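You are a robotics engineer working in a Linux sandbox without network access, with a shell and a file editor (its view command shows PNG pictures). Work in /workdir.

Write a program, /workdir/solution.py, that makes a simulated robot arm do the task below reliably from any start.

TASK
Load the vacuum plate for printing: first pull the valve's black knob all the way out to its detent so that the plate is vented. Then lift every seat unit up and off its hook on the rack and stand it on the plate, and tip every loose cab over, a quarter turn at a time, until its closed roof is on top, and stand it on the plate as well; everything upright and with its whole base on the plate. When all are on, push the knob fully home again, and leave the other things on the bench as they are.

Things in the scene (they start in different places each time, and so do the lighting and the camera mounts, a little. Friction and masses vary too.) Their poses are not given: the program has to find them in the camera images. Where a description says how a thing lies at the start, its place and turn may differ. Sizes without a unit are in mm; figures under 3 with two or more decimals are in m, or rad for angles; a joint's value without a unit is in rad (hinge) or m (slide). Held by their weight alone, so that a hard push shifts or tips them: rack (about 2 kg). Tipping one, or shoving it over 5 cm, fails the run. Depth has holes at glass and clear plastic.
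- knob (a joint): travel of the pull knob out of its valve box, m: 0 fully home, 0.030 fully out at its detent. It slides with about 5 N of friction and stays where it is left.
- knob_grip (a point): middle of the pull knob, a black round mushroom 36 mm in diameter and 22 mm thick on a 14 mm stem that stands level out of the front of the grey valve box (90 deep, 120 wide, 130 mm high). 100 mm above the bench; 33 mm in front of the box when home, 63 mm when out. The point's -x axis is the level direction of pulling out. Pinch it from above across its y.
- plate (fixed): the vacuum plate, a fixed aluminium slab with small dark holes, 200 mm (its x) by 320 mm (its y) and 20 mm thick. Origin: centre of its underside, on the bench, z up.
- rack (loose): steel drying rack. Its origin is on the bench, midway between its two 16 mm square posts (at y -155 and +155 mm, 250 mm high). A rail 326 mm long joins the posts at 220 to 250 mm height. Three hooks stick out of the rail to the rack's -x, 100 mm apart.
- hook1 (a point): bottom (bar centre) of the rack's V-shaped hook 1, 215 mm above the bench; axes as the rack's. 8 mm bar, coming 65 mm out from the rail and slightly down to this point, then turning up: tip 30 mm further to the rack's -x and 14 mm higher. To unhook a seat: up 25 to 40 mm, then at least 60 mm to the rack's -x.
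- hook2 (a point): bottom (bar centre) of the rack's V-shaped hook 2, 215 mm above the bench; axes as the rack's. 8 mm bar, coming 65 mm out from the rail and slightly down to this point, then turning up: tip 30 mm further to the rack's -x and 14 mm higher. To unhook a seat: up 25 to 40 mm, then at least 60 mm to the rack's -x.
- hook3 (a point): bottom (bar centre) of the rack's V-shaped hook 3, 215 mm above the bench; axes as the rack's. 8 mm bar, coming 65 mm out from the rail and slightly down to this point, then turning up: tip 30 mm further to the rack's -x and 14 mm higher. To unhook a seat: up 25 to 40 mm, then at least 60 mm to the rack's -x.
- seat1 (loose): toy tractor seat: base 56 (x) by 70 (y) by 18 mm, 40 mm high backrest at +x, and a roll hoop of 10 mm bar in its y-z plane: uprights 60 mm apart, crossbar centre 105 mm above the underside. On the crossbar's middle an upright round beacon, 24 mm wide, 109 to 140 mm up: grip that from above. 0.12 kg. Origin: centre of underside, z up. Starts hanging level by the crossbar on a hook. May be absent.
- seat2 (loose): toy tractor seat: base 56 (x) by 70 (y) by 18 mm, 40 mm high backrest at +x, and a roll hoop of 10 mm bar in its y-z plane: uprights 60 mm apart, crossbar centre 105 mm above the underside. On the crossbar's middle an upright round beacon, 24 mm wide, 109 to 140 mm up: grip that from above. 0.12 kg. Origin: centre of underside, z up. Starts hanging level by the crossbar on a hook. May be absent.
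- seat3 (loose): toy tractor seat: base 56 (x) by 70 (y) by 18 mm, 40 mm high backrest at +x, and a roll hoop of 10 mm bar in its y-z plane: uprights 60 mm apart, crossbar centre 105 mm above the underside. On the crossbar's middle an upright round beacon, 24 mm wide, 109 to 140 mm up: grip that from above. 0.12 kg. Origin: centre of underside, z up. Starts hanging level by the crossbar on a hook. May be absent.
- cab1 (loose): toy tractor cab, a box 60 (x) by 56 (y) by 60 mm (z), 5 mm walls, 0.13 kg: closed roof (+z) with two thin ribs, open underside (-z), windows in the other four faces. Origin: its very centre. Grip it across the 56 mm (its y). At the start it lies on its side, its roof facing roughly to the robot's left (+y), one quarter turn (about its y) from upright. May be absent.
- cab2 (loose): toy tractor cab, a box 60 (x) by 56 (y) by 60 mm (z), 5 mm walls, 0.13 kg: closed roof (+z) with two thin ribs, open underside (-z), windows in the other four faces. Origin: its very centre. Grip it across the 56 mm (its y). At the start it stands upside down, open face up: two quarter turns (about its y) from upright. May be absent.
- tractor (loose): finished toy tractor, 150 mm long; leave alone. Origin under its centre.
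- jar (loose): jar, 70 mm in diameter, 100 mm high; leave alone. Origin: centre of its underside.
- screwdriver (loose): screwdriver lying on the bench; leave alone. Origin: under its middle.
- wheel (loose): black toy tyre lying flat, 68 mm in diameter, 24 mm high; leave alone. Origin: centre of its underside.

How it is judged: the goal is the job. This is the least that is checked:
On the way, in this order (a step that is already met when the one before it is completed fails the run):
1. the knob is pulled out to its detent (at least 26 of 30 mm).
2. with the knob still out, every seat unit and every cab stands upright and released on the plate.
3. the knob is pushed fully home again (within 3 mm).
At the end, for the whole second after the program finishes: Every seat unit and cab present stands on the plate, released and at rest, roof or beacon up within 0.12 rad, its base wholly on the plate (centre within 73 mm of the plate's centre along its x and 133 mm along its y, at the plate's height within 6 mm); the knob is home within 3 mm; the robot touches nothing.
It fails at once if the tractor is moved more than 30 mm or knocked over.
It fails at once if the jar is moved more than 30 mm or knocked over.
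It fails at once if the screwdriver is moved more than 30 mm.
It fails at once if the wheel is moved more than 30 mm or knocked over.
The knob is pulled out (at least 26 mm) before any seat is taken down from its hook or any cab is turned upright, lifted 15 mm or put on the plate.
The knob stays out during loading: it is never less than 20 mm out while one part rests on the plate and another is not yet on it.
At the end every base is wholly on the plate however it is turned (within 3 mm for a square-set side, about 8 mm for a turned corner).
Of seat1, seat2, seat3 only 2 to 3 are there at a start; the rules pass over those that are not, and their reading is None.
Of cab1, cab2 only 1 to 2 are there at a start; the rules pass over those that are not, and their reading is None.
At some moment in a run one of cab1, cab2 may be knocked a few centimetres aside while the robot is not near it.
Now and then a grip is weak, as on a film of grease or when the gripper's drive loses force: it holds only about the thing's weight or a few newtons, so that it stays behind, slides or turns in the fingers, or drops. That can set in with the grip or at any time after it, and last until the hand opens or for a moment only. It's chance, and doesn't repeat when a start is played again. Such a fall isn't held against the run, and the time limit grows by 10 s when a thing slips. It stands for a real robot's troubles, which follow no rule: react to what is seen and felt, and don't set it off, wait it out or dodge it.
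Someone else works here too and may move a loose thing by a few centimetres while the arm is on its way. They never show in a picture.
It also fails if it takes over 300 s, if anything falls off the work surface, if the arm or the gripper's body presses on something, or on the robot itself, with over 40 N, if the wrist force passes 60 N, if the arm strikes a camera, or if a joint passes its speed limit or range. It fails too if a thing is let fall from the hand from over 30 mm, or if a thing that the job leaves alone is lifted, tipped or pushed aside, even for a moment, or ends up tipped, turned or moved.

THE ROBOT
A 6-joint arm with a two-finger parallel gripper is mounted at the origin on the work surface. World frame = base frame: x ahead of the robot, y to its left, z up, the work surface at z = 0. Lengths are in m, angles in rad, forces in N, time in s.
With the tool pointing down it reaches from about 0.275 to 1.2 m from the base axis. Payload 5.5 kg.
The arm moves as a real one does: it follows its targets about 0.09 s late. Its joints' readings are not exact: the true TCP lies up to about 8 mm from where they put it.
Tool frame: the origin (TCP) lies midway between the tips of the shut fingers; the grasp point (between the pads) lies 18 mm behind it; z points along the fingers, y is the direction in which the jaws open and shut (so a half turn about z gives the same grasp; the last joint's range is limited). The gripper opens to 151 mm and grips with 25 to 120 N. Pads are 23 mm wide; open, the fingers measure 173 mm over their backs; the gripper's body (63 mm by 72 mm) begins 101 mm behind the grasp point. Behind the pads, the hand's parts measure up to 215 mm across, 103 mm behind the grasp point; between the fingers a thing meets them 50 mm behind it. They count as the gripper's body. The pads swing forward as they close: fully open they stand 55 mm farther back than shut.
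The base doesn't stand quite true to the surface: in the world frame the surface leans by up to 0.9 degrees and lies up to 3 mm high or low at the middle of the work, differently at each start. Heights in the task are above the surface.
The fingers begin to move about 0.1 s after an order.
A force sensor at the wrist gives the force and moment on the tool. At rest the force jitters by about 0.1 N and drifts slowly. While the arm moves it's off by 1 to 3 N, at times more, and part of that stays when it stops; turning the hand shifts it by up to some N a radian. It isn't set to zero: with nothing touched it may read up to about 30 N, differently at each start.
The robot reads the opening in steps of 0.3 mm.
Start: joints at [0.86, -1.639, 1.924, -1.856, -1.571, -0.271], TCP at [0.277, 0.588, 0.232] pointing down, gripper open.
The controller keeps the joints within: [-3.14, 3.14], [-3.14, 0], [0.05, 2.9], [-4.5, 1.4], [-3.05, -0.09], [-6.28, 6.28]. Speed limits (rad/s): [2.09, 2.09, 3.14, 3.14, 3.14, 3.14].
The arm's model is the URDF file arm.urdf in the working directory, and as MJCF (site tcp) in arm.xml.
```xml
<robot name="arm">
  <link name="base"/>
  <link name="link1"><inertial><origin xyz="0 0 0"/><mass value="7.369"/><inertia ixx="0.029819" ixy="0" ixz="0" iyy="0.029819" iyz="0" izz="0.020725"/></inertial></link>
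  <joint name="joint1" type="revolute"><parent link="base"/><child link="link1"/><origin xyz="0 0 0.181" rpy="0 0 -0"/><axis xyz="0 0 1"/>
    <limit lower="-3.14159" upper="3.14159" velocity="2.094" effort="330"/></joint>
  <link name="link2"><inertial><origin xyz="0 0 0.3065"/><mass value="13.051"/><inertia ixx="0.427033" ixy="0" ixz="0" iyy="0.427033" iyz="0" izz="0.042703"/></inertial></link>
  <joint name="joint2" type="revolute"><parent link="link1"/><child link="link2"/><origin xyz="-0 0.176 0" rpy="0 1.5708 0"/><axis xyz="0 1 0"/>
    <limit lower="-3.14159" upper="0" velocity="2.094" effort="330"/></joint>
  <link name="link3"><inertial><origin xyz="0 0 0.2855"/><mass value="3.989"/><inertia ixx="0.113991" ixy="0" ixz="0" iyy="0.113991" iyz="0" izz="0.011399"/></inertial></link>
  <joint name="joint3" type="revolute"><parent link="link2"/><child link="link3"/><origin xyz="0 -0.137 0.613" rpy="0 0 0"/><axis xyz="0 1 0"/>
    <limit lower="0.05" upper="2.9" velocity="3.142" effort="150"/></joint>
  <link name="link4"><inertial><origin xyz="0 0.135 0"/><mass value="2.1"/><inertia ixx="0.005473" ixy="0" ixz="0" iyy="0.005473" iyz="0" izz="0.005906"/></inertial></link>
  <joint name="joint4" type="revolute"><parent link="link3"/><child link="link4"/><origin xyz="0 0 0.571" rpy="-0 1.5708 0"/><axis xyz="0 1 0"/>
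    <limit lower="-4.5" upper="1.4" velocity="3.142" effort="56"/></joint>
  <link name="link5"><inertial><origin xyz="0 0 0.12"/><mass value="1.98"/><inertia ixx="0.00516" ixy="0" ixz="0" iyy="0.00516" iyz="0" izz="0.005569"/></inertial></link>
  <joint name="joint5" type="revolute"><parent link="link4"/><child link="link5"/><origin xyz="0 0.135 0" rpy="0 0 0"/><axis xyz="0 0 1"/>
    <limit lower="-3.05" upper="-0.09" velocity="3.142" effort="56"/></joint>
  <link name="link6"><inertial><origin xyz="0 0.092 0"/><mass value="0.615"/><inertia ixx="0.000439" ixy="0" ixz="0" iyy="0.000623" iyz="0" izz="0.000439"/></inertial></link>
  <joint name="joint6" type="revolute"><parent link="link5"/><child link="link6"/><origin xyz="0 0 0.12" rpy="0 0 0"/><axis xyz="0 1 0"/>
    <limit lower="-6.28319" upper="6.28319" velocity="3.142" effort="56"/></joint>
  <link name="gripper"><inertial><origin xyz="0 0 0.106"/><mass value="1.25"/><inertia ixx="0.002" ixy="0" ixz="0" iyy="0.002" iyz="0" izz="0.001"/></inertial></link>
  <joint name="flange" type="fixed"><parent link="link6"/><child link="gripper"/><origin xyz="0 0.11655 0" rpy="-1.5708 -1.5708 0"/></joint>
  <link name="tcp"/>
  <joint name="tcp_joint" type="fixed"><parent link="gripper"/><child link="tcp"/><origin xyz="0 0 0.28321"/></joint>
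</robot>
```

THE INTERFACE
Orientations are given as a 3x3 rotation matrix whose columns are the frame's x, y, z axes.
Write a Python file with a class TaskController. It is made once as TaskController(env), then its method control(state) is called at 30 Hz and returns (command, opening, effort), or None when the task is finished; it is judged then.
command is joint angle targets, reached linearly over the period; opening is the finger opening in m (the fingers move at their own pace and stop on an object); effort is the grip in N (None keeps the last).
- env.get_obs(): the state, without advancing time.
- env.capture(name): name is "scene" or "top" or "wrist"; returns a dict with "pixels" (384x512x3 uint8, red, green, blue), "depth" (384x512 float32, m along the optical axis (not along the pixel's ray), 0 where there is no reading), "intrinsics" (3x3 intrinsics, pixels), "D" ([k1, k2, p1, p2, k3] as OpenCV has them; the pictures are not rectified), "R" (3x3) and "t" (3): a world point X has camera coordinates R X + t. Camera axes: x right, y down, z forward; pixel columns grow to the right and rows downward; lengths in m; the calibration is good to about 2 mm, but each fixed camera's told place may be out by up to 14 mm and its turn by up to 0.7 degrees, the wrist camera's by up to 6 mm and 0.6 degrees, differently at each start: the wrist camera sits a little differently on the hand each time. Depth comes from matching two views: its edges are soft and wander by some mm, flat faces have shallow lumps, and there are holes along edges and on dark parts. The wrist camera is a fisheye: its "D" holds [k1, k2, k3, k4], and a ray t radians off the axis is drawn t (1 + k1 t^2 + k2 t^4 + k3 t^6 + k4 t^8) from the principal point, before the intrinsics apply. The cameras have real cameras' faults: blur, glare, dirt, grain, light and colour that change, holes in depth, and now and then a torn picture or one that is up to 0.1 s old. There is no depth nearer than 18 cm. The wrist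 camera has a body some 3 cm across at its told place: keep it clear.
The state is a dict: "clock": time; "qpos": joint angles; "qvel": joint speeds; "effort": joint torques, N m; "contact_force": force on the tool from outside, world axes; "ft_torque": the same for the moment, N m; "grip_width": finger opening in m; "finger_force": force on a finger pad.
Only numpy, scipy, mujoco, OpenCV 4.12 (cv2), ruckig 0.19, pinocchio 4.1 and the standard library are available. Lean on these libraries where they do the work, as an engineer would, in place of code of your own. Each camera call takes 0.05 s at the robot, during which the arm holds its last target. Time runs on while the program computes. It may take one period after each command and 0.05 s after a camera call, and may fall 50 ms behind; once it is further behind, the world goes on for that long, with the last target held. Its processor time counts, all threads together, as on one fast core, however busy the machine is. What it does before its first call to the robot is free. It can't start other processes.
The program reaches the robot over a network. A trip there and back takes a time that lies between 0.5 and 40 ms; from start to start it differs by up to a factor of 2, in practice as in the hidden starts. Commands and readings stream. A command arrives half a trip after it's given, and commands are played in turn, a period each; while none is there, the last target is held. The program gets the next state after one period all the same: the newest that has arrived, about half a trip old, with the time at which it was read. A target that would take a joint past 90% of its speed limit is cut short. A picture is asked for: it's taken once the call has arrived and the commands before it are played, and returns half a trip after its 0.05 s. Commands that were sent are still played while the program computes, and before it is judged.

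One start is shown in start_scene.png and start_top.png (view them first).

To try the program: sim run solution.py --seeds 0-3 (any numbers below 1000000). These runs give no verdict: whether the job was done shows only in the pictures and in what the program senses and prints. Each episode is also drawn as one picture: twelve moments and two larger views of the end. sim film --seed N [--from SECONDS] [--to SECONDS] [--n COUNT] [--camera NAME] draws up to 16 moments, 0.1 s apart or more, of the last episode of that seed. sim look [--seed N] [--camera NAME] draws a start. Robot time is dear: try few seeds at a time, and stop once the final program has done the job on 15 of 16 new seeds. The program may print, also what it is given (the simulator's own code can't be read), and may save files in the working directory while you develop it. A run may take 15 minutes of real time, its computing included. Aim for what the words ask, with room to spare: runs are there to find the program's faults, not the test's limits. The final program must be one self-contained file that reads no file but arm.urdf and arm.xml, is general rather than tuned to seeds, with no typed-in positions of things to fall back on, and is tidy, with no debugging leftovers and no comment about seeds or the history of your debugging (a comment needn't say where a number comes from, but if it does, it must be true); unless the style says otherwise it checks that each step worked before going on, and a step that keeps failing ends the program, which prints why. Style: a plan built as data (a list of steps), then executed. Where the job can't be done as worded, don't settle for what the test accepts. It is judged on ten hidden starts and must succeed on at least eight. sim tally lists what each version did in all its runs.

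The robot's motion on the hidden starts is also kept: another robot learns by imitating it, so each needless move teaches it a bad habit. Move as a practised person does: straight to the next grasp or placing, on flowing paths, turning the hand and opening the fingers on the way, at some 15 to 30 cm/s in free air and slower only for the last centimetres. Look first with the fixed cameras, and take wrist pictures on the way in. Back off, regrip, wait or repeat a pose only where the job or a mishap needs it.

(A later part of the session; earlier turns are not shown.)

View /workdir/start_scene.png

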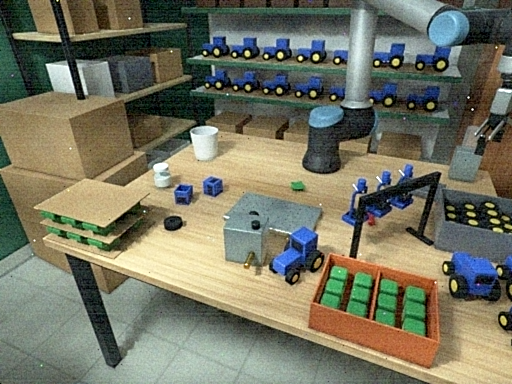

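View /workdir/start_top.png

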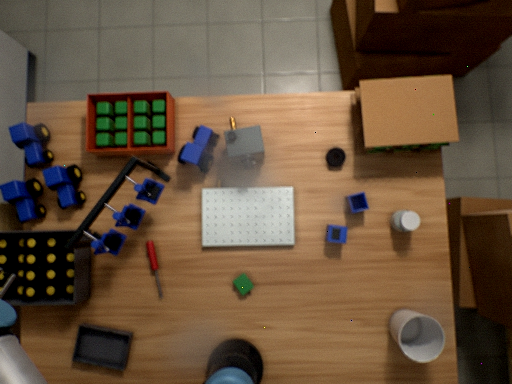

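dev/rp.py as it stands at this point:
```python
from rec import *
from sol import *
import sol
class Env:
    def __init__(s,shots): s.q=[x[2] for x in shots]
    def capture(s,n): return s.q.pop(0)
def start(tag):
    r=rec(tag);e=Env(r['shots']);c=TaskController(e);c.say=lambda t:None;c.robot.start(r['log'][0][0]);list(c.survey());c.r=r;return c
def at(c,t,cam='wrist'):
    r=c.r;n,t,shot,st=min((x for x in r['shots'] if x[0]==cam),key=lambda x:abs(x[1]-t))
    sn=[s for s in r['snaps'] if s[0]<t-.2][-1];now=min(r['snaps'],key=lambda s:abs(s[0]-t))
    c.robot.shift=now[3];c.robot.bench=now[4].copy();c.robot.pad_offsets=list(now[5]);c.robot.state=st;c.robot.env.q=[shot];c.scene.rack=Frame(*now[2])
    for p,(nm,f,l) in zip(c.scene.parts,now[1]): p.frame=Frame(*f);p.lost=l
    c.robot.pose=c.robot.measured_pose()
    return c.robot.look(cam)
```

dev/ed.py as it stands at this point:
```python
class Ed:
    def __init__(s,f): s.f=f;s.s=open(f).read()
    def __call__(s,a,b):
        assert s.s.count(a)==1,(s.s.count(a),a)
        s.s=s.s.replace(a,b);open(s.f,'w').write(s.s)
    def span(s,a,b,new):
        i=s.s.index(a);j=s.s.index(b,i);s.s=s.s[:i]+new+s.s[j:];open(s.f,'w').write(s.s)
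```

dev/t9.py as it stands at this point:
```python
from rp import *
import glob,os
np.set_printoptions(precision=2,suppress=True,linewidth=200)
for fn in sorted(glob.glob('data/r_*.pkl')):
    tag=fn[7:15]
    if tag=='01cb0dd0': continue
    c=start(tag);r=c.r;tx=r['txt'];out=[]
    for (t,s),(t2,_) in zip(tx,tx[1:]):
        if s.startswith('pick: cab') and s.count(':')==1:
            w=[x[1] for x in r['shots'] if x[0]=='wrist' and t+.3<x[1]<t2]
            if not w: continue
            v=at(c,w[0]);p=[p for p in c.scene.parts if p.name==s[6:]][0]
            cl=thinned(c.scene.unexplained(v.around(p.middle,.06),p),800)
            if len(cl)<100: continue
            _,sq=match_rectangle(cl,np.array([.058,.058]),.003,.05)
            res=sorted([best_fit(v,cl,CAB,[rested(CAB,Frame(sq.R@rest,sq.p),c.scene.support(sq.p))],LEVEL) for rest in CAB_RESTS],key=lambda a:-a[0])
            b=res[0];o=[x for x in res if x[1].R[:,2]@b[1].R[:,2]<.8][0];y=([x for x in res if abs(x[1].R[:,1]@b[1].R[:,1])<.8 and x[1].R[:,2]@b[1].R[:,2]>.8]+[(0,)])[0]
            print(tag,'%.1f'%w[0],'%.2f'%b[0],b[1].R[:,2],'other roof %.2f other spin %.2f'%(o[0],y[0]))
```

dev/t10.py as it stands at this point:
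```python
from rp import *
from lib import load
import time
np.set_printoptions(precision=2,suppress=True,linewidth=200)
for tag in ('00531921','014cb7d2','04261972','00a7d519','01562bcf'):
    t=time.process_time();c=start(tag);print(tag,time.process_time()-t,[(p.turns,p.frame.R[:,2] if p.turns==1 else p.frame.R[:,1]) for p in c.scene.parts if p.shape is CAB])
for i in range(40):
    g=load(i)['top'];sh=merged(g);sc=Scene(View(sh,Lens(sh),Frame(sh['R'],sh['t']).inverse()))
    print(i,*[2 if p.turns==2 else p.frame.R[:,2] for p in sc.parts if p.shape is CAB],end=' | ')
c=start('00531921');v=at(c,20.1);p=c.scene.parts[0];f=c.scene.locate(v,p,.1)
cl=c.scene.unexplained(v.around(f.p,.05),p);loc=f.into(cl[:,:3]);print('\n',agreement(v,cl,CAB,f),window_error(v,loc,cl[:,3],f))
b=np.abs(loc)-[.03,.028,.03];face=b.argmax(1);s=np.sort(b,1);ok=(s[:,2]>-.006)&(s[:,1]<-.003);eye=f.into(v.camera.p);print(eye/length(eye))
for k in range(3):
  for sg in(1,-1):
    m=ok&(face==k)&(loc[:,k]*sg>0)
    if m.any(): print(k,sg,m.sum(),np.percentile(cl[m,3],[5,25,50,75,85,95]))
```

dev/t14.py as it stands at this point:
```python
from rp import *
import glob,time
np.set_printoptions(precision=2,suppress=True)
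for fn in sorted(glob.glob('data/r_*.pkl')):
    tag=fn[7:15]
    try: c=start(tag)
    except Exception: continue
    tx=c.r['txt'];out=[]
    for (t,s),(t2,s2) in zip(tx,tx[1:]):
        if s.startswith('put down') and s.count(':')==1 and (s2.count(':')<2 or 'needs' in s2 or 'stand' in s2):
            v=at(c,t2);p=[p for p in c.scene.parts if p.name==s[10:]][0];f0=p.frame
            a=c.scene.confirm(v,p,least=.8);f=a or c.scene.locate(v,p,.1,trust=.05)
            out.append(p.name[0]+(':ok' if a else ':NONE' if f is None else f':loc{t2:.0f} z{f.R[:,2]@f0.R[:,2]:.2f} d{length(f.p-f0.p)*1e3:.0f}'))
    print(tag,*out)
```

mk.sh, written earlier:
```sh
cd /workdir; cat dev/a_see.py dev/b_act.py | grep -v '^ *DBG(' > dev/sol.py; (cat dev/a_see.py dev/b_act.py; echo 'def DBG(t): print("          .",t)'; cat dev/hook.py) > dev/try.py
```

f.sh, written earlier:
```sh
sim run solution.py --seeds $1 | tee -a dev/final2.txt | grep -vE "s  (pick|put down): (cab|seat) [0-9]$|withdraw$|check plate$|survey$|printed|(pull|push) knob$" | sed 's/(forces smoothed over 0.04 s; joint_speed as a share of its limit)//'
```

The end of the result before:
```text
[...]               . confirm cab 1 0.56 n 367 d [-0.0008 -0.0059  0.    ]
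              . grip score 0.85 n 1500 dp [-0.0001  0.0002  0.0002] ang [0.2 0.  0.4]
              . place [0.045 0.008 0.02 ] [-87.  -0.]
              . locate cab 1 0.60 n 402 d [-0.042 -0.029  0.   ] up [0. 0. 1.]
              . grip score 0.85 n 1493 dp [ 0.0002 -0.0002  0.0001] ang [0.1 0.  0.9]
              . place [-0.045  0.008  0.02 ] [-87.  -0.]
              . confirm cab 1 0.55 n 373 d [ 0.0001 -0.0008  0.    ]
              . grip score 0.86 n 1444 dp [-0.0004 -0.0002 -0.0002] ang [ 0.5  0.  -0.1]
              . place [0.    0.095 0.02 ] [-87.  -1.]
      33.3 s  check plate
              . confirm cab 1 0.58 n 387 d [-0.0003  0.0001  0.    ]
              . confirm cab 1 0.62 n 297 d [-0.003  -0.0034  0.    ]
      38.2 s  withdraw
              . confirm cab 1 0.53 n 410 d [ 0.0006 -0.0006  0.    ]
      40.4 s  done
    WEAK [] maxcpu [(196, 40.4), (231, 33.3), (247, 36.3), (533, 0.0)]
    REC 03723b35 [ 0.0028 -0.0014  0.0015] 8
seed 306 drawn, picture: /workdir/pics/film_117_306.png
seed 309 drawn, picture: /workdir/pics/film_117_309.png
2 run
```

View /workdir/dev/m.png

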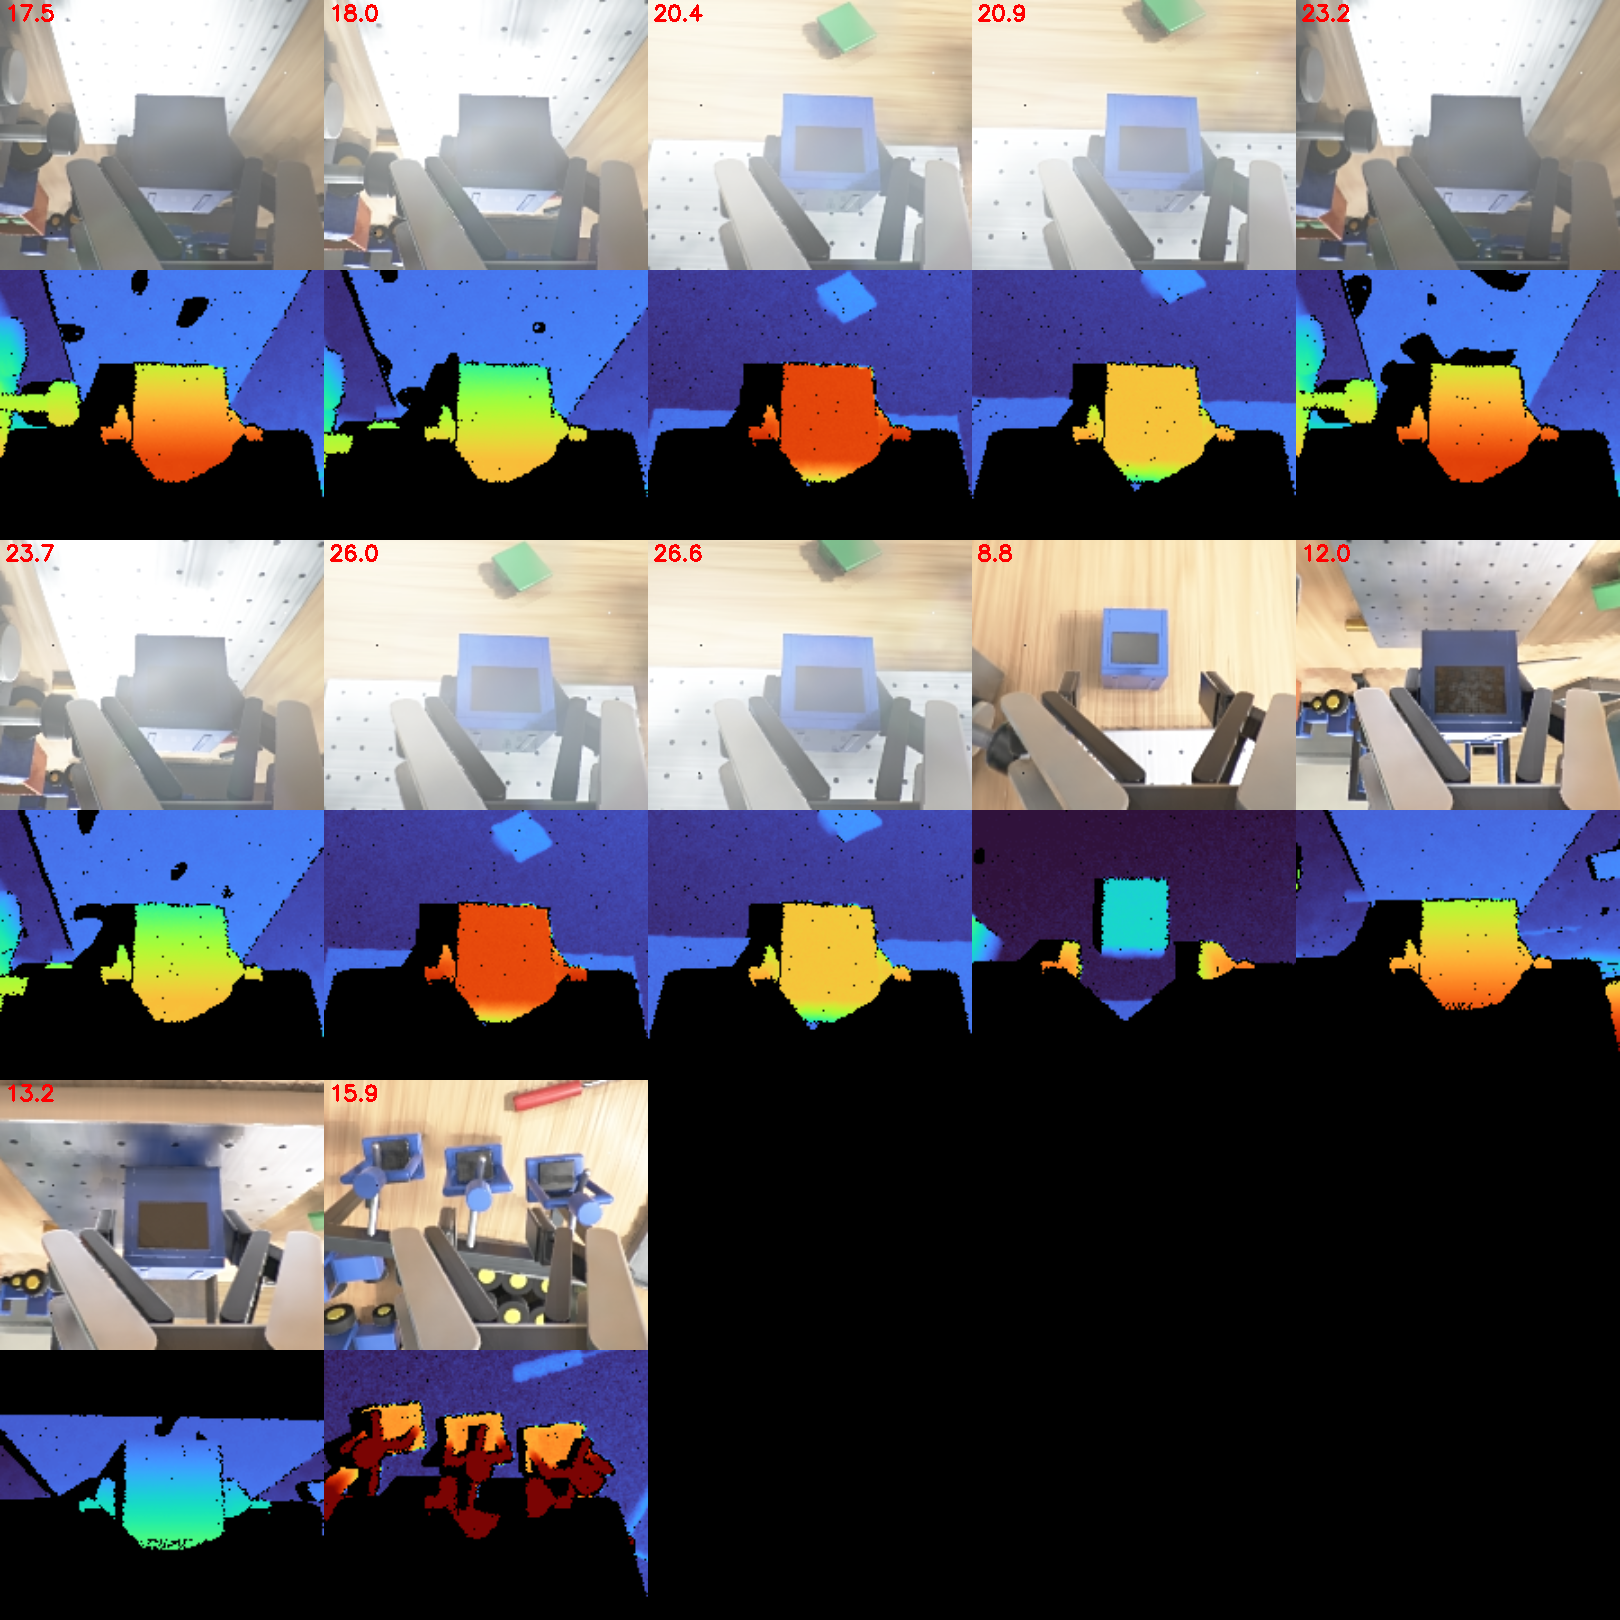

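```bash
cd /workdir; cat > dev/t15.py <<'E'
from rp import *
import glob
np.set_printoptions(precision=2,suppress=True)
# every wrist view with a held cab: score of the quarter-turn alternatives about the jaws, as fitted
for fn in sorted(glob.glob('data/r_*.pkl')):
    tag=fn[7:15]
    try: c=start(tag)
    except Exception: continue
    out=[]
    for n,t,_,st in c.r['shots']:
        if n!='wrist' or not .054<st['grip_width']<.058 or st['finger_force']<15: continue
        v=at(c,t);c.robot.held_width=None;h=v.hand
        cl=v.around(h.p,.06);loc=h.into(cl[:,:3]);cl=thinned(cl[(np.abs(loc[:,1])<.032)&(length(loc)<.056)&(cl[:,2]>h.p[2]-.034)],800)
        if len(cl)<200: continue
        x,y,z=h.R.T;fr=np.array([[*x,0,0,0],[*z,0,0,0],[0,0,0,*y]]);yaw=c.robot.pose[3]
        s=[best_fit(v,cl,CAB,[Frame(rot_z(yaw)@rot_y(k*QUARTER),h.p)],fr)[0] for k in range(4)]
        k=int(np.argmax(s));out.append(f'{t:.0f}:k{k} {s[k]:.2f}/{sorted(s)[-2]:.2f}'+(f'(k0 {s[0]:.2f})' if tag=='02096498' else ''))
    print(tag,*out)
E
python3 dev/t15.py > /tmp/a; cd dev; cat > e.py <<'E'
from ed import *
A=Ed('a_see.py')
A('''    """How badly a cab's dark windows match the picture, on the faces that are seen head on."""''','''    """How badly a cab's dark windows match the picture, on the faces that are seen head on.

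    A face that shade or glare has robbed of its colour tells nothing.
    """''')
A('''    observed = np.clip(1 - (paint - blueness) / np.maximum(paint, BLUE), 0, 1)
    return np.mean((observed - expected)[seen] ** 2)''','''    observed = np.clip(blueness / np.maximum(paint, 0.01), 0, 1)
    weight = np.clip((paint - 0.02) / 0.035, 0, 1)
    return np.mean((weight * (observed - expected) ** 2)[seen])''')
R=Ed('b_act.py')
R('''        if part.hanging:
            return self.scene.locate_hanging(view, part)
        if part.shape is SEAT:
            return self.scene.confirm(view, part, FREE) or self.scene.locate(view, part, 0.16)
        return self.scene.locate(view, part, 0.13, trust=0.0 if part.doubtful else 0.05)''','''        scene = self.scene
        if part.hanging:
            return scene.locate_hanging(view, part)
        if part.shape is SEAT:
            return scene.confirm(view, part, FREE) or scene.locate(view, part, 0.16)
        trust = 0.02 if part.doubtful else 0.05
        return scene.locate(view, part, 0.13, trust) or scene.confirm(view, part, least=0.7)''')
E
python3 e.py; cd ..; sh dev/mk.sh; python3 dev/t15.py > /tmp/b; paste -d'\n' /tmp/a /tmp/b; python3 dev/t9.py | awk '{print $1,$2,$3,$(NF-3),$NF}' | column -c 200; python3 dev/t10.py | head -6; python3 dev/t14.py | grep -E "loc|NONE"
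```

```text
00531921 19:k3 0.88/0.19 19:k3 0.89/0.20 19:k3 0.90/0.23 25:k0 0.89/0.55 34:k0 0.88/0.56
00531921 19:k3 0.88/0.19 19:k3 0.89/0.20 19:k3 0.90/0.23 25:k0 0.89/0.55 34:k0 0.88/0.56
00591947 12:k3 0.89/0.37 18:k0 0.89/0.60
00591947 12:k3 0.89/0.37 18:k0 0.89/0.60
00872bf5 12:k3 0.89/0.45 17:k0 0.90/0.55
00872bf5 12:k3 0.89/0.45 17:k0 0.90/0.55
009cd75d 17:k0 0.86/0.57
009cd75d 17:k0 0.86/0.57
00a7d519 27:k3 0.92/0.41 32:k0 0.89/0.66
00a7d519 27:k3 0.92/0.41 32:k0 0.89/0.66
014cb7d2 14:k3 0.90/0.50 20:k0 0.91/0.56 26:k0 0.92/0.61
014cb7d2 14:k3 0.90/0.50 20:k0 0.91/0.56 26:k0 0.92/0.61
01562bcf 12:k3 0.91/0.43 18:k0 0.89/0.53 18:k0 0.90/0.54
01562bcf 12:k3 0.91/0.43 18:k0 0.89/0.53 18:k0 0.90/0.54
01b65dbb 12:k3 0.89/0.42 18:k0 0.90/0.54 25:k0 0.90/0.55
01b65dbb 12:k3 0.89/0.42 18:k0 0.90/0.54 25:k0 0.90/0.55
01cb0dd0
01cb0dd0
01e47b12 12:k3 0.89/0.37 18:k0 0.90/0.53 25:k1 0.74/0.56 35:k0 0.89/0.54
01e47b12 12:k3 0.89/0.37 18:k0 0.90/0.53 25:k1 0.74/0.56 35:k0 0.89/0.54
01fcddf0 14:k3 0.87/0.41 19:k0 0.88/0.76 27:k0 0.89/0.54
01fcddf0 14:k3 0.87/0.41 19:k0 0.91/0.66 27:k0 0.89/0.54
01fe1d58 12:k3 0.89/0.44 13:k3 0.91/0.39 14:k3 0.90/0.43 19:k0 0.90/0.56
01fe1d58 12:k3 0.89/0.44 13:k3 0.91/0.39 14:k3 0.90/0.43 19:k0 0.90/0.56
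02096498 12:k3 0.87/0.34(k0 0.29) 17:k1 0.89/0.66(k0 0.66) 18:k1 0.89/0.64(k0 0.64) 20:k3 0.84/0.67(k0 0.67) 21:k3 0.84/0.68(k0 0.68) 23:k1 0.89/0.66(k0 0.66) 24:k1 0.88/0.64(k0 0.64) 26:k3 0.84/0.68(k0 0.68) 27:k3 0.83/0.70(k0 0.70) 29:k1 0.89/0.65(k0 0.65) 29:k1 0.90/0.64(k0 0.64) 32:k3 0.82/0.69(k0 0.69)
02096498 12:k3 0.87/0.34(k0 0.29) 17:k1 0.90/0.90(k0 0.90) 18:k1 0.90/0.90(k0 0.90) 20:k3 0.84/0.67(k0 0.67) 21:k3 0.84/0.68(k0 0.68) 23:k1 0.90/0.90(k0 0.90) 24:k1 0.89/0.89(k0 0.89) 26:k3 0.84/0.68(k0 0.68) 27:k3 0.83/0.70(k0 0.70) 29:k1 0.90/0.90(k0 0.90) 29:k1 0.90/0.90(k0 0.90) 32:k3 0.82/0.69(k0 0.69)
020a1884 12:k0 0.84/0.56 48:k0 0.89/0.58
020a1884 12:k0 0.84/0.56 48:k0 0.89/0.58
0353fba9 13:k3 0.89/0.40 18:k0 0.89/0.53
0353fba9 13:k3 0.89/0.40 18:k0 0.89/0.53
036c68e4 12:k3 0.89/0.36 18:k0 0.90/0.57
036c68e4 12:k3 0.89/0.36 18:k0 0.90/0.57
03723b35 12:k0 0.88/0.53
03723b35 12:k0 0.88/0.53
04261972 14:k0 0.89/0.53 21:k3 0.88/0.42 27:k0 0.91/0.53 48:k3 0.90/0.58 49:k3 0.90/0.56 51:k0 0.90/0.56
04261972 14:k0 0.89/0.53 21:k3 0.88/0.42 27:k0 0.91/0.53 48:k3 0.89/0.57 49:k3 0.90/0.56 51:k0 0.90/0.56
00531921 0.8464180669999999 [(2, array([-0.7 , -0.72,  0.  ])), (1, array([0.55, 0.84, 0.  ]))]
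014cb7d2 0.9376599259999998 [(1, array([0.05, 1.  , 0.  ])), (2, array([ 0.38, -0.92,  0.  ]))]
04261972 0.926239292 [(2, array([-0.12,  0.99,  0.  ])), (1, array([0.48, 0.88, 0.  ]))]
00a7d519 1.0552526199999996 [(1, array([0.31, 0.95, 0.  ]))]
01562bcf 1.1037438590000006 [(1, array([0.75, 0.66, 0.  ])), (2, array([-0.98,  0.21,  0.  ]))]
0 [0.39 0.92 0.  ] | 1 [-0.6  0.8  0. ] 2 | 2 [0.23 0.97 0.  ] 2 | 3 2 [-0.32  0.95  0.  ] | 4 [-0.11  0.99  0.  ] | 5 [-0.65  0.76  0.  ] 2 | 6 2 | 7 [-0.18  0.98  0.  ] | 8 2 | 9 2 | 10 2 | 11 2 [-0.18  0.98  0.  ] | 12 [-0.66  0.75  0.  ] 2 | 13 [-0.23  0.97  0.  ] 2 | 14 2 | 15 [0.33 0.94 0.  ] | 16 [0.92 0.39 0.  ] 2 | 17 [-0.05  1.    0.  ] 2 | 18 2 | 19 2 | 20 2 [0.64 0.77 0.  ] | 21 [-0.34  0.94  0.  ] 2 | 22 [-0.1   0.99  0.  ] 2 | 23 2 [0.3  0.95 0.  ] | 24 2 | 25 2 | 26 [0.41 0.91 0.  ] | 27 2 | 28 [-0.14  0.99  0.  ] | 29 2 | 30 [0.19 0.98 0.  ] 2 | 31 [-0.46  0.89  0.  ] | 32 [-0.68  0.73  0.  ] 2 | 33 2 | 34 [0.14 0.99 0.  ] | 35 2 | 36 [-0.15  0.99  0.  ] | 37 2 | 38 2 [0.15 0.99 0.  ] | 39 2 | 
00872bf5 c:ok c:ok s:loc33 z1.00 d0 s:ok
01562bcf c:ok c:ok c:loc34 z1.00 d1 c:ok c:ok s:ok s:ok
01e47b12 c:ok c:ok c:loc27 z0.00 d2 c:ok s:ok s:ok
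bash: column: command not found
```

```bash
cd /workdir; sh dev/mk.sh; cp dev/sol.py solution.py; awk 'length>120' solution.py; md5sum solution.py; mv dev/final2.txt dev/final2_E.txt; cat dev/f.sh; python3 dev/t9.py 2>&1 | tail -60
```

```bash
cd /workdir; sed -n 1,520p solution.py
```

```text
044ac95e7f9de20b2ae81066d38113dd  solution.py
sim run solution.py --seeds $1 | tee -a dev/final2.txt | grep -vE "s  (pick|put down): (cab|seat) [0-9]$|withdraw$|check plate$|survey$|printed|(pull|push) knob$" | sed 's/(forces smoothed over 0.04 s; joint_speed as a share of its limit)//'
00531921 9.0 0.83 [-0.  0. -1.] other roof 0.54 other spin 0.64
00531921 15.4 0.82 [ 0.  0. -1.] other roof 0.50 other spin 0.62
00531921 29.5 0.84 [0.51 0.86 0.  ] other roof 0.68 other spin 0.29
00591947 9.2 0.84 [-0.  0. -1.] other roof 0.47 other spin 0.64
00872bf5 9.1 0.85 [ 0.  0. -1.] other roof 0.41 other spin 0.70
009cd75d 8.8 0.82 [0.29 0.96 0.  ] other roof 0.68 other spin 0.38
009cd75d 13.6 0.82 [0.3  0.95 0.  ] other roof 0.71 other spin 0.37
009cd75d 38.9 0.82 [0. 0. 1.] other roof 0.62 other spin 0.81
00a7d519 9.3 0.87 [0.27 0.96 0.  ] other roof 0.69 other spin 0.64
00a7d519 16.2 0.28 [ 0.  0. -1.] other roof 0.17 other spin 0.25
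00a7d519 24.4 0.30 [ 0. -0. -1.] other roof 0.20 other spin 0.26
00a7d519 41.0 0.85 [0. 0. 1.] other roof 0.57 other spin 0.85
014cb7d2 9.1 0.83 [ 0.  0. -1.] other roof 0.50 other spin 0.67
014cb7d2 22.6 0.87 [0.11 0.99 0.  ] other roof 0.64 other spin 0.61
01562bcf 8.9 0.86 [-0.  0. -1.] other roof 0.51 other spin 0.00
01562bcf 22.0 0.86 [-0.67  0.74  0.  ] other roof 0.70 other spin 0.50
01562bcf 35.6 0.82 [-0.01  1.    0.  ] other roof 0.64 other spin 0.37
01b65dbb 9.3 0.84 [ 0.  0. -1.] other roof 0.55 other spin 0.58
01b65dbb 21.3 0.87 [0.39 0.92 0.  ] other roof 0.71 other spin 0.41
01e47b12 9.3 0.85 [-0.  0. -1.] other roof 0.46 other spin 0.62
01e47b12 21.3 0.82 [-0.  0. -1.] other roof 0.76 other spin 0.75
01e47b12 31.9 0.86 [1.   0.01 0.  ] other roof 0.68 other spin 0.37
01fcddf0 8.5 0.85 [-0.  0. -1.] other roof 0.56 other spin 0.64
01fcddf0 23.6 0.85 [0.52 0.85 0.  ] other roof 0.70 other spin 0.38
01fcddf0 54.8 0.86 [0. 0. 1.] other roof 0.58 other spin 0.86
01fcddf0 60.1 0.87 [0. 0. 1.] other roof 0.58 other spin 0.86
01fcddf0 65.4 0.86 [0. 0. 1.] other roof 0.57 other spin 0.85
01fcddf0 70.8 0.85 [0. 0. 1.] other roof 0.58 other spin 0.85
01fe1d58 8.8 0.85 [ 0.  0. -1.] other roof 0.32 other spin 0.62
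02096498 9.1 0.80 [-0.  0. -1.] other roof 0.38 other spin 0.75
020a1884 8.9 0.87 [0.24 0.97 0.  ] other roof 0.68 other spin 0.40
020a1884 45.9 0.86 [0. 0. 1.] other roof 0.56 other spin 0.85
0353fba9 9.6 0.85 [ 0.  0. -1.] other roof 0.52 other spin 0.63
036c68e4 9.0 0.83 [ 0.  0. -1.] other roof 0.35 other spin 0.75
03723b35 8.8 0.85 [0.01 1.   0.  ] other roof 0.67 other spin 0.34
04261972 8.8 0.82 [0.49 0.87 0.  ] other roof 0.68 other spin 0.32
04261972 18.2 0.85 [-0.  0. -1.] other roof 0.43 other spin 0.63
04261972 43.3 0.74 [0. 0. 1.] other roof 0.72 other spin 0.67
```

```text
"""Load the vacuum plate: vent it, stand the cabs and seat units on it, close the valve.

The fixed cameras survey the bench, a list of steps is built from what they see, and the
steps are executed. Every grasp and every placing is refined by a wrist picture on the way
in and checked by feel and sight; after a mishap the rest of the list is built afresh.

Places are given in the bench frame: x and y as the top camera sees them, z above the
bench. A hand pose is (x, y, z, yaw, pitch) of the grasp point, with the jaws' axis level.
"""
import itertools
from collections import Counter, deque, namedtuple

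import cv2
import mujoco
import numpy as np
import ruckig
from scipy import ndimage
from scipy.optimize import least_squares
from scipy.spatial import ConvexHull, cKDTree
from scipy.spatial.transform import Rotation

cv2.setNumThreads(1)

PERIOD = 1 / 30
UP = np.array([0.0, 0.0, 1.0])
QUARTER = np.pi / 2

# The things on the bench.
PLATE_SIZE = np.array([0.200, 0.320])
PLATE_TOP = 0.020
VALVE_SIZE = np.array([0.090, 0.120])
VALVE_TOP = 0.130
KNOB_HOME = np.array([-0.078, 0.0, 0.100])    # in the valve box's frame
KNOB_TRAVEL = 0.030
KNOB_WIDTH = 0.036
KNOB_OPENING = 0.064
RAIL_LENGTH = 0.326
RAIL_TOP = 0.250
HANGING_PLACES = np.array([[-0.063, y, 0.118] for y in (-0.1, 0.0, 0.1)])    # in the rack's frame
HOOK_TIPS = HANGING_PLACES + [-0.032, 0, 0.111]
SEAT_HEIGHT = 0.140
BEACON_WIDTH = 0.024
BEACON_GRIP = 0.128 * UP    # in the seat's frame
BLUE = 0.07     # least blueness of a painted part
RED = -0.15     # no point on a part is less blue than this

# The hand.
GRASP_BEHIND_TCP = 0.018
WRIST_BEHIND_GRASP = 0.382
FINGER_LINK = 0.080
PAD_HALF_WIDTH = 0.0115
PAD_TIP_SHORTFALL = 0.0062    # from the pad's tip to the 90th centile of its depth points
GRIP = 25.0
PITCH_RANGE = np.radians([-70, 59])    # it may lean farther with its camera on top
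MAX_YAW = 4.8
SHOULDER_HEIGHT, ARM_OFFSET, WRIST_LINK = 0.181, 0.174, 0.12    # as in arm.urdf


class Mishap(Exception):
    """A step did not work; the plan has to be built afresh."""


class Blocked(Mishap):
    """The hand could not get to where it was going."""


# ---------------------------------------------------------------- geometry

def rot_z(angle):
    c, s = np.cos(angle), np.sin(angle)
    return np.array([[c, -s, 0], [s, c, 0], [0, 0, 1]])


def rot_y(angle):
    c, s = np.cos(angle), np.sin(angle)
    return np.array([[c, 0, s], [0, 1, 0], [-s, 0, c]])


def rot_x(angle):
    c, s = np.cos(angle), np.sin(angle)
    return np.array([[1, 0, 0], [0, c, -s], [0, s, c]])


def wrap(angle, period=2 * np.pi):
    return (angle + period / 2) % period - period / 2


def heading(vector):
    return np.arctan2(vector[1], vector[0])


def length(vectors):
    return np.sqrt(np.einsum("...i,...i->...", vectors, vectors))


def thinned(rows, count):
    return rows[np.linspace(0, len(rows) - 1, min(count, len(rows))).astype(int)]


class Frame(namedtuple("Frame", "R p")):
    """A rigid placement."""

    @classmethod
    def level(cls, x, y, yaw, z=0.0):
        return cls(rot_z(yaw), np.array([x, y, z]))

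    def out(self, points):
        return points @ self.R.T + self.p

    def into(self, points):
        return (points - self.p) @ self.R

    def inverse(self):
        return Frame(self.R.T, -self.p @ self.R)

    def __matmul__(self, other):
        return Frame(self.R @ other.R, self.out(other.p))

    def moved(self, shift):
        return Frame(self.R, self.p + shift)

    def turned(self, R, about):
        return Frame(R @ self.R, about + R @ (self.p - about))


def plate_margin(plate, points):
    """How far inside the plate's edge the points are."""
    return (PLATE_SIZE / 2 - np.abs(plate.into(points)[..., :2])).min(axis=-1)


class Shape:
    """A union of boxes, each (centre, half sizes, radius of its upright edges) in mm."""

    def __init__(self, *boxes):
        table = np.array(boxes) / 1000
        self.centres, self.halves, self.radii = table[:, :3], table[:, 3:6], table[:, 6]
        grids = [centre + np.array(list(itertools.product(
            *(np.linspace(-h, h, int(h / 0.004) + 2) for h in half))))
            for centre, half in zip(self.centres, self.halves)]
        points = np.vstack(grids)
        self.skin = points[np.abs(self.distance(points)) < 0.0015]
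        _, sparse = np.unique(np.round(self.skin / 0.02), axis=0, return_index=True)
        self.middle = self.skin.mean(axis=0)
        self.outline = self.skin[np.union1d(sparse, ConvexHull(self.skin).vertices)]

    def distance(self, points):
        """Signed distance of points, in the shape's frame, from its surface."""
        q = np.abs(points[..., None, :] - self.centres) - self.halves
        side = self._corner(q[..., 0] + self.radii, q[..., 1] + self.radii) - self.radii
        return self._corner(side, q[..., 2]).min(axis=-1)

    def misfit(self, points, eye):
        """Distance of points from the surface; on flat walls only the side towards the eye counts."""
        if self.radii.any():
            return self.distance(points)
        q, sight = points[:, None] - self.centres, eye - self.centres
        beyond = np.maximum(np.abs(q) - self.halves, 0) ** 2
        squared = (q * np.sign(sight) - self.halves) ** 2 + beyond.sum(axis=2, keepdims=True) - beyond
        return np.sqrt(squared[:, np.abs(sight) > self.halves].min(axis=1))

    def hides(self, points, eye):
        """Which points the shape itself would hide from the eye, by more than a wall's thickness."""
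        ray = eye - points
        ray = (ray / length(ray)[:, None] + 1e-9)[:, None]
        middle, spread = (self.centres - points[:, None]) / ray, (self.halves - 0.002) / np.abs(ray)
        enter, leave = (middle - spread).max(axis=2), (middle + spread).min(axis=2)
        return np.any((enter < leave) & (enter > 0.012), axis=1)

    @staticmethod
    def _corner(a, b):
        outside = np.sqrt(np.maximum(a, 0) ** 2 + np.maximum(b, 0) ** 2)
        return outside + np.minimum(np.maximum(a, b), 0)


CAB = Shape((0, 0, 27.5, 30, 28, 2.5, 0),
            *[(x, 0, 0, 2.5, 28, 30, 0) for x in (-27.5, 27.5)],
            *[(0, y, 0, 30, 2.5, 30, 0) for y in (-25.5, 25.5)])
SEAT = Shape((0, 0, 9, 28, 35, 9, 0), (-1, 0, 21, 21, 24, 3, 0), (18, 0, 29, 5, 24, 11, 0),
             *[(0, y, 62, 5, 5, 45, 5) for y in (-30, 30)],
             (0, 0, 105, 5, 33, 5, 0), (0, 0, 124.5, 12, 12, 15.5, 12))
RACK = Shape((0, 0, 235, 8, 163, 15, 0),
             *[(0, y, 125, 8, 8, 125, 0) for y in (-155, 155)],
             *[(x, y, z, 11, 4, 5, 0) for y in (-100, 0, 100)
               for x, z in ((-19, 226), (-41, 221), (-63, 217), (-85, 225))])
VALVE = Shape((0, 0, 65, 45, 60, 65, 0))
KNOB = Shape((0, 0, 0, 18, 18, 11, 18))    # its z lies along the stem

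CAB_CORNERS = np.array(list(itertools.product((-0.03, 0.03), (-0.028, 0.028), (-0.03, 0.03))))

# Points just under a cab's roof and a seat's cushion, well inside their outlines.
CORES = {shape: np.array([(x, y, z) for x in np.linspace(-0.02, 0.02, 5) for y in np.linspace(-0.02, 0.02, 5)])
         for shape, z in ((CAB, 0.022), (SEAT, 0.015))}

# The ways a cab can rest, leaving out those that differ by a half turn about its roof's axis.
CAB_RESTS = [tilt @ rot_z(spin)
             for tilt in [np.eye(3), rot_y(np.pi)] + [rot_z(k * QUARTER) @ rot_y(QUARTER) for k in range(4)]
             for spin in (0, QUARTER)]
SEAT_RESTS = [np.eye(3), rot_y(1.7), rot_y(-1.7), rot_x(QUARTER), rot_x(-QUARTER)]
SEAT_LEANS = [turn(angle) for turn in (rot_x, rot_y) for angle in (-1.1, -0.5, 0.5, 1.1)]


class Part:
    """A cab or a seat unit, and what is known of its place."""

    def __init__(self, name, shape, frame):
        self.name, self.shape, self.frame = name, shape, frame
        self.lost = False         # its place is not known
        self.doubtful = False     # it has been lost, and has not been seen from close by since
        self.blocked = []         # hand poses for taking it that could not be reached

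    @property
    def middle(self):
        return self.frame.out(self.shape.middle)

    @property
    def hanging(self):
        return self.shape is SEAT and self.frame.p[2] > 0.09

    @property
    def turns(self):
        """Quarter turns from upright."""
        return int(round(np.arccos(np.clip(self.frame.R[2, 2], -1, 1)) / QUARTER))


# ---------------------------------------------------------------- pictures

class Lens:
    """The ray of every pixel of one camera."""

    def __init__(self, shot):
        self.K, self.D = np.array(shot["intrinsics"], float), np.array(shot["D"], float)
        self.fisheye = len(self.D) == 4
        rows, columns = shot["depth"].shape
        u, v = np.meshgrid(np.linspace(-0.5, columns - 0.5, columns // 4 + 1)[:-1] + 2,
                           np.linspace(-0.5, rows - 0.5, rows // 4 + 1)[:-1] + 2)
        undistort = cv2.fisheye.undistortPoints if self.fisheye else cv2.undistortPoints
        coarse = undistort(np.dstack([u, v]).reshape(-1, 1, 2), self.K, self.D).reshape(*u.shape, 2)
        flat = cv2.resize(coarse, (columns, rows), interpolation=cv2.INTER_LINEAR)
        self.rays = np.dstack([flat, np.ones((rows, columns))]).astype(np.float32)

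    def pixels(self, points):
        project = cv2.fisheye.projectPoints if self.fisheye else cv2.projectPoints
        return project(points.reshape(-1, 1, 3), np.zeros(3), np.zeros(3), self.K, self.D)[0].reshape(-1, 2)


class View:
    """A picture as a cloud with rows (x, y, height above the bench, blueness, sharpness)."""

    def __init__(self, shot, lens, camera, plate=None):
        self.lens, self.camera, self.pixels, self.depth = lens, camera, shot["pixels"], shot["depth"]
        self.noise = 0.002 if lens.fisheye else 0.0035
        index = np.flatnonzero((self.depth > 0) & (self.depth < 1.8))
        depth = self.depth.ravel()[index]
        points = (lens.rays.reshape(-1, 3)[index] * depth[:, None]) @ camera.R.T.astype(np.float32)
        points += camera.p.astype(np.float32)
        self.bench = self._bench_plane(points[::13], plate)
        points[:, 2] -= points[:, :2] @ self.bench[:2].astype(np.float32) + np.float32(self.bench[2])

        red, green, blue = cv2.split(cv2.blur(self.pixels, (2, 2)).astype(np.float32))
        blueness = ((blue - np.maximum(red, green)) / (red + green + blue + 30)).ravel()[index]
        raised = (points[:, 2] > 0.005) | ((blueness > BLUE) & (points[:, 2] > -0.01))
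        raised &= points[:, 2] < 0.32
        step = cv2.morphologyEx(self.depth, cv2.MORPH_GRADIENT, np.ones((3, 3), np.uint8))
        sharp = step.ravel()[index[raised]] < 0.04 * depth[raised]
        self.cloud = np.column_stack([points[raised], blueness[raised], sharp]).astype(float)

    @staticmethod
    def _bench_plane(points, plate):
        if plate is not None:
            points = points - UP * PLATE_TOP * (plate_margin(plate, points) > 0)[:, None]
        points = points[(np.abs(points[:, 2]) < 0.05) & (points[:, 0] > 0.15) & (length(points[:, :2]) < 1.0)]
        if len(points) < 200:
            raise Mishap("the bench is not in the picture")
        design = np.column_stack([points[:, :2], np.ones(len(points))])
        error = points[:, 2] - np.percentile(points[:, 2], 30)
        for band in (0.012, 0.008, 0.005, 0.004):
            near = np.abs(error) < band
            plane = np.linalg.lstsq(design[near], points[near, 2], rcond=None)[0]
            error = points[:, 2] - design @ plane
        return plane

    def bench_at(self, point):
        return self.bench[:2] @ point[:2] + self.bench[2]

    def around(self, centre, radius):
        cloud = self.cloud[np.abs(self.cloud[:, 1] - centre[1]) < radius]
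        return cloud[length(cloud[:, :2] - centre[:2]) < radius]

    def at_height(self, height, band):
        return self.cloud[np.abs(self.cloud[:, 2] - height) < band]

    def _in_camera(self, points):
        return self.camera.into(points + UP * self.bench_at(points[0]))

    def project(self, points):
        return self.lens.pixels(self._in_camera(points))

    def _depth_beyond(self, points):
        """How much farther than each point the camera sees along its ray; NaN without a reading."""
        local = self._in_camera(points)
        pixels = np.round(self.lens.pixels(local)).astype(int)
        u, v = np.clip(pixels, 0, np.array(self.depth.shape[::-1]) - 1).T
        return np.where(self.depth[v, u] > 0, self.depth[v, u] - local[:, 2], np.nan)

    def sees(self, points):
        """Shares of the points that are not hidden by other things, and that are seen through."""
        beyond = self._depth_beyond(points)
        return np.mean(beyond > -0.08), np.mean(beyond > 0.02)

    def bears_out(self, cloud, shape, frame):
        """Whether the cloud covers a fair part of the shape at this frame, and little of it is missing."""
        skin = thinned(shape.skin, 400)
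        skin = frame.out(skin[~shape.hides(skin, frame.into(self.camera.p))])
        seen = np.mean(cKDTree(cloud[:, :3]).query(skin)[0] < 0.011)
        missing = np.mean(self._depth_beyond(skin) > 0.015)
        return seen > max(0.35, missing)

    def cut_out(self, centres, radii):
        """Forget the points in these spheres."""
        near = np.flatnonzero(length(self.cloud[:, :2] - centres[:, :2].mean(axis=0)) < 0.25)
        gaps, index = cKDTree(centres).query(self.cloud[near, :3])
        self.cloud = np.delete(self.cloud, near[gaps < radii[index]], axis=0)


def merged(shots):
    """Several pictures from one fixed camera as one, with fewer holes and less grain."""
    depths = np.sort([shot["depth"] for shot in shots], axis=0)
    middle = len(shots) - 1 - np.count_nonzero(depths, axis=0) // 2
    depth = np.take_along_axis(depths, np.maximum(middle, 0)[None], axis=0)[0]
    pixels = np.mean([shot["pixels"] for shot in shots], axis=0).astype(np.uint8)
    return dict(shots[0], depth=depth, pixels=pixels)


def pad_swing(opening):
    """How far the pads stand behind their shut position."""
    return FINGER_LINK - np.sqrt(FINGER_LINK ** 2 - np.minimum(opening, 0.151) ** 2 / 4)


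def pad_offset(points, opening):
    """Where the pads appear, against where they are, in a cloud given about the TCP."""
    side = np.sign(points[:, 1])
    points = points * np.column_stack([np.ones(len(side)), side, np.ones(len(side))])
    points = points + [0, -opening / 2, pad_swing(opening)]
    on_pad = np.all(np.abs(points - [0, 0, -0.0075]) < [0.025, 0.02, 0.0225], axis=1)
    near_pad, far_pad = points[on_pad & (side < 0)], points[on_pad & (side > 0)]
    if len(near_pad) < 40:
        return None
    flank = np.median(near_pad[:, 0])
    face = far_pad[(far_pad[:, 0] < flank - 0.003) & (far_pad[:, 0] > flank - 0.018)]
    if len(face) < 50:
        return None
    y = np.median(face[:, 1])
    tip = np.percentile(face[np.abs(face[:, 1] - y) < 0.0012, 2], 90)
    offset = np.array([flank - PAD_HALF_WIDTH, y, tip + PAD_TIP_SHORTFALL])
    return offset if length(offset) < 0.011 else None


# ---------------------------------------------------------------- recognition

def raster(points, cell, border, closing):
    """Occupancy image of the points' x and y, its origin, and each point's cell."""
    origin = points[:, :2].min(axis=0) - border
    cells = np.round((points[:, :2] - origin) / cell).astype(int)
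    image = np.zeros(cells.max(axis=0) + int(border / cell) + 1, np.uint8)
    image[cells[:, 0], cells[:, 1]] = 1
    return cv2.morphologyEx(image, cv2.MORPH_CLOSE, np.ones((closing, closing), np.uint8)), origin, cells


def clusters(cloud, least, cell=0.004):
    """The cloud split into patches that hang together as seen from above."""
    if len(cloud) < least:
        return []
    image, _, cells = raster(cloud, cell, 3 * cell, 3)
    labels = cv2.connectedComponents(image)[1][cells[:, 0], cells[:, 1]]
    return [cloud[labels == label] for label in np.flatnonzero(np.bincount(labels) >= least)]


def match_rectangle(points, size, cell, turn_step):
    """The level rectangle of this size that the points fill best: (score, frame)."""
    filled, origin, _ = raster(points, cell, 0.02, 3)
    side = int(np.hypot(*filled.shape)) + 1
    middle = (np.array(filled.shape) - 1) / 2
    inner = np.maximum(np.round(size / cell).astype(int), 1) | 1
    outer = inner + 2 * int(0.012 / cell)
    rough = np.radians(cv2.minAreaRect(np.argwhere(filled).astype(np.float32))[2])
    span = QUARTER if size[0] == size[1] else np.pi

    def attempt(yaw):
        R = rot_z(yaw)[:2, :2]
        shift = middle - R @ [(side - 1) / 2, (side - 1) / 2]
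        warp = np.column_stack([R[::-1, ::-1], shift[::-1]])
        image = cv2.warpAffine(filled.astype(np.float32), warp, (side, side),
                               flags=cv2.INTER_LINEAR | cv2.WARP_INVERSE_MAP)
        within, overall = (cv2.boxFilter(image, -1, tuple(box[::-1].tolist()), normalize=False,
                                         borderType=cv2.BORDER_CONSTANT) for box in (inner, outer))
        score = cv2.GaussianBlur((2 * within - overall) / inner.prod(), (5, 5), 0)
        peak = np.argwhere(score > score.max() - 0.002).mean(axis=0)
        return score.max(), yaw, origin + cell * (R @ peak + shift)

    coarse = max((attempt(yaw) for yaw in rough + np.arange(0, span, np.pi / 16)), key=lambda a: a[0])
    fine = (attempt(yaw) for yaw in coarse[1] + np.arange(-0.1, 0.101, turn_step))
    score, yaw, centre = max(fine, key=lambda a: a[0])
    return score, Frame.level(*centre, yaw)


def find_slab(cloud, size, cell=0.004):
    """The patch of the cloud that is a flat rectangle of this size, or None."""
    found = []
    for patch in clusters(cloud, 100):
        extent = np.sort(cv2.minAreaRect(patch[:, :2].astype(np.float32))[1])
        if np.all(extent > 0.7 * size) and extent[1] < 2.2 * size[1]:
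            found.append(match_rectangle(patch, size, cell, 0.015))
    score, frame = max(found, key=lambda f: f[0], default=(0, None))
    return frame if score > 0.45 else None


LEVEL = np.eye(6)[[0, 1, 5]]        # freedoms of a fit: rows of (shift, rotation vector)
UPRIGHT = np.eye(6)[[0, 1, 2, 5]]
FREE = np.eye(6)


def settle(view, cloud, shape, frame, freedoms):
    """The frame, changed within the freedoms, that puts the shape's surface on the points."""
    points = thinned(cloud, 300)[:, :3]
    middle = frame.out(shape.middle)

    def changed(values):
        change = values @ freedoms
        return frame.turned(cv2.Rodrigues(change[3:] / 0.04)[0], middle).moved(change[:3])

    def misfit(values):
        trial = changed(values)
        return shape.misfit(trial.into(points), trial.into(view.camera.p))

    solution = least_squares(misfit, np.zeros(len(freedoms)), loss="cauchy", f_scale=view.noise,
                             x_scale=0.01, max_nfev=12, ftol=1e-3, xtol=1e-3)
    return changed(solution.x)


def window_error(view, local, blueness, frame):
    """How badly a cab's dark windows match the picture, on the faces that are seen head on.

    A face that shade or glare has robbed of its colour tells nothing.
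    """
    beyond = np.abs(local) - [0.030, 0.028, 0.030]
    face = beyond.argmax(axis=1)
    sight = frame.into(view.camera.p)
    facing = np.take_along_axis(np.sign(local) * sight / length(sight), face[:, None], 1)[:, 0]
    beyond.sort(axis=1)
    seen = (facing > 0.5) & (beyond[:, 2] > -0.006) & (beyond[:, 1] < -0.003) & (local[:, 2] > -0.024)
    if seen.sum() < 15:
        return 0.0
    across = np.where(face == 0, np.abs(local[:, 1]), np.abs(local[:, 0]) - 0.002)
    within = np.minimum(0.0195 - across, 0.0135 - np.abs(local[:, 2] - 0.0065))
    expected = 1 - (face < 2) * np.clip(0.5 + within / (3 * view.noise), 0, 1)
    paint = np.full(len(local), 0.35 * np.percentile(blueness[seen], 85))
    for side in np.unique(face[seen]):    # each face has its own light
        paint[face == side] = np.maximum(paint[face == side], np.percentile(blueness[seen & (face == side)], 85))
    observed = np.clip(blueness / np.maximum(paint, 0.01), 0, 1)
    weight = np.clip((paint - 0.02) / 0.035, 0, 1)
    return np.mean((weight * (observed - expected) ** 2)[seen])


def agreement(view, cloud, shape, frame, slack=None):
    """How well the shape at this frame accounts for the points, 0 to 1."""
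    local = frame.into(cloud[:, :3])
    eye = frame.into(view.camera.p)
    match = np.mean(~shape.hides(local, eye) / (1 + (shape.misfit(local, eye) / (slack or view.noise)) ** 2))
    return match * (1 - window_error(view, local, cloud[:, 3], frame)) if shape is CAB else match


def best_fit(view, cloud, shape, frames, freedoms, tries=1):
    """Settle the likeliest of the frames; return the best as (agreement, frame)."""
    rough, cloud = thinned(cloud, 250 if len(frames) < 50 else 100), thinned(cloud, 800)
    frames = sorted(frames, key=lambda frame: -agreement(view, rough, shape, frame, 0.007))
    settled = [settle(view, cloud, shape, frame, freedoms) for frame in frames[:tries]]
    return max(((agreement(view, cloud, shape, frame), frame) for frame in settled),
               key=lambda fit: fit[0])


def rested(shape, frame, height):
    """The frame moved up or down so that the shape's lowest point is at this height."""
    return frame.moved(UP * (height - frame.out(shape.outline)[:, 2].min()))


def as_at_start(R):
    """Whether a cab is upside down, or on its side with its y level and its roof roughly to the left."""
    return R[2, 2] < -0.5 or (R[1, 2] > 0.68 and abs(R[2, 1]) < 0.5)


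def outline_contrast(view, frame):
    """How sharply the blue ends along a cab's outline; the picture shows its size better than the depth does."""
    colour = ndimage.spline_filter(view.pixels[..., 2] - view.pixels[..., 0].astype(float))
    nudges = np.array(list(itertools.product(np.linspace(-1.5, 1.5, 13), repeat=2)))[:, None, None]
    contrasts = []
    for turn in np.linspace(-0.08, 0.08, 5):
        corners = view.project(frame.turned(rot_z(turn), frame.p).out(CAB_CORNERS))
        corners = corners[ConvexHull(corners).vertices]
        edges = np.roll(corners, -1, axis=0) - corners
        points = corners + np.linspace(0.15, 0.85, 8)[:, None, None] * edges + nudges
        outward = edges[:, ::-1] * [1, -1] / length(edges)[:, None]
        inside, outside = (ndimage.map_coordinates(colour, (points + step * outward).T[::-1], prefilter=False)
                           for step in (-0.6, 0.6))
        contrasts.append(np.average((inside - outside).mean(axis=1), axis=0, weights=length(edges)).max())
    return max(contrasts)


def recognise_cab(view, cloud, support, possible=lambda R: True):
    """(agreement, frame) of a cab resting in any possible way; `support` gives the height under a place."""
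    _, square = match_rectangle(cloud, np.array([0.058, 0.058]), 0.003, 0.05)
    frames = [rested(CAB, Frame(square.R @ rest, square.p), support(square.p))
              for rest in CAB_RESTS if possible(square.R @ rest)]
    score, frame = best_fit(view, cloud, CAB, frames, LEVEL, 3)
    if score < 0.5:
        leaning = [rested(CAB, frame.turned(turn(angle), frame.p), 0.0)
                   for frame in frames for turn in (rot_x, rot_y) for angle in (-0.3, 0.3)]
        other = best_fit(view, cloud, CAB, leaning, FREE, 3)
        if other[0] > score + 0.15:
            return other
    return score, frame
```

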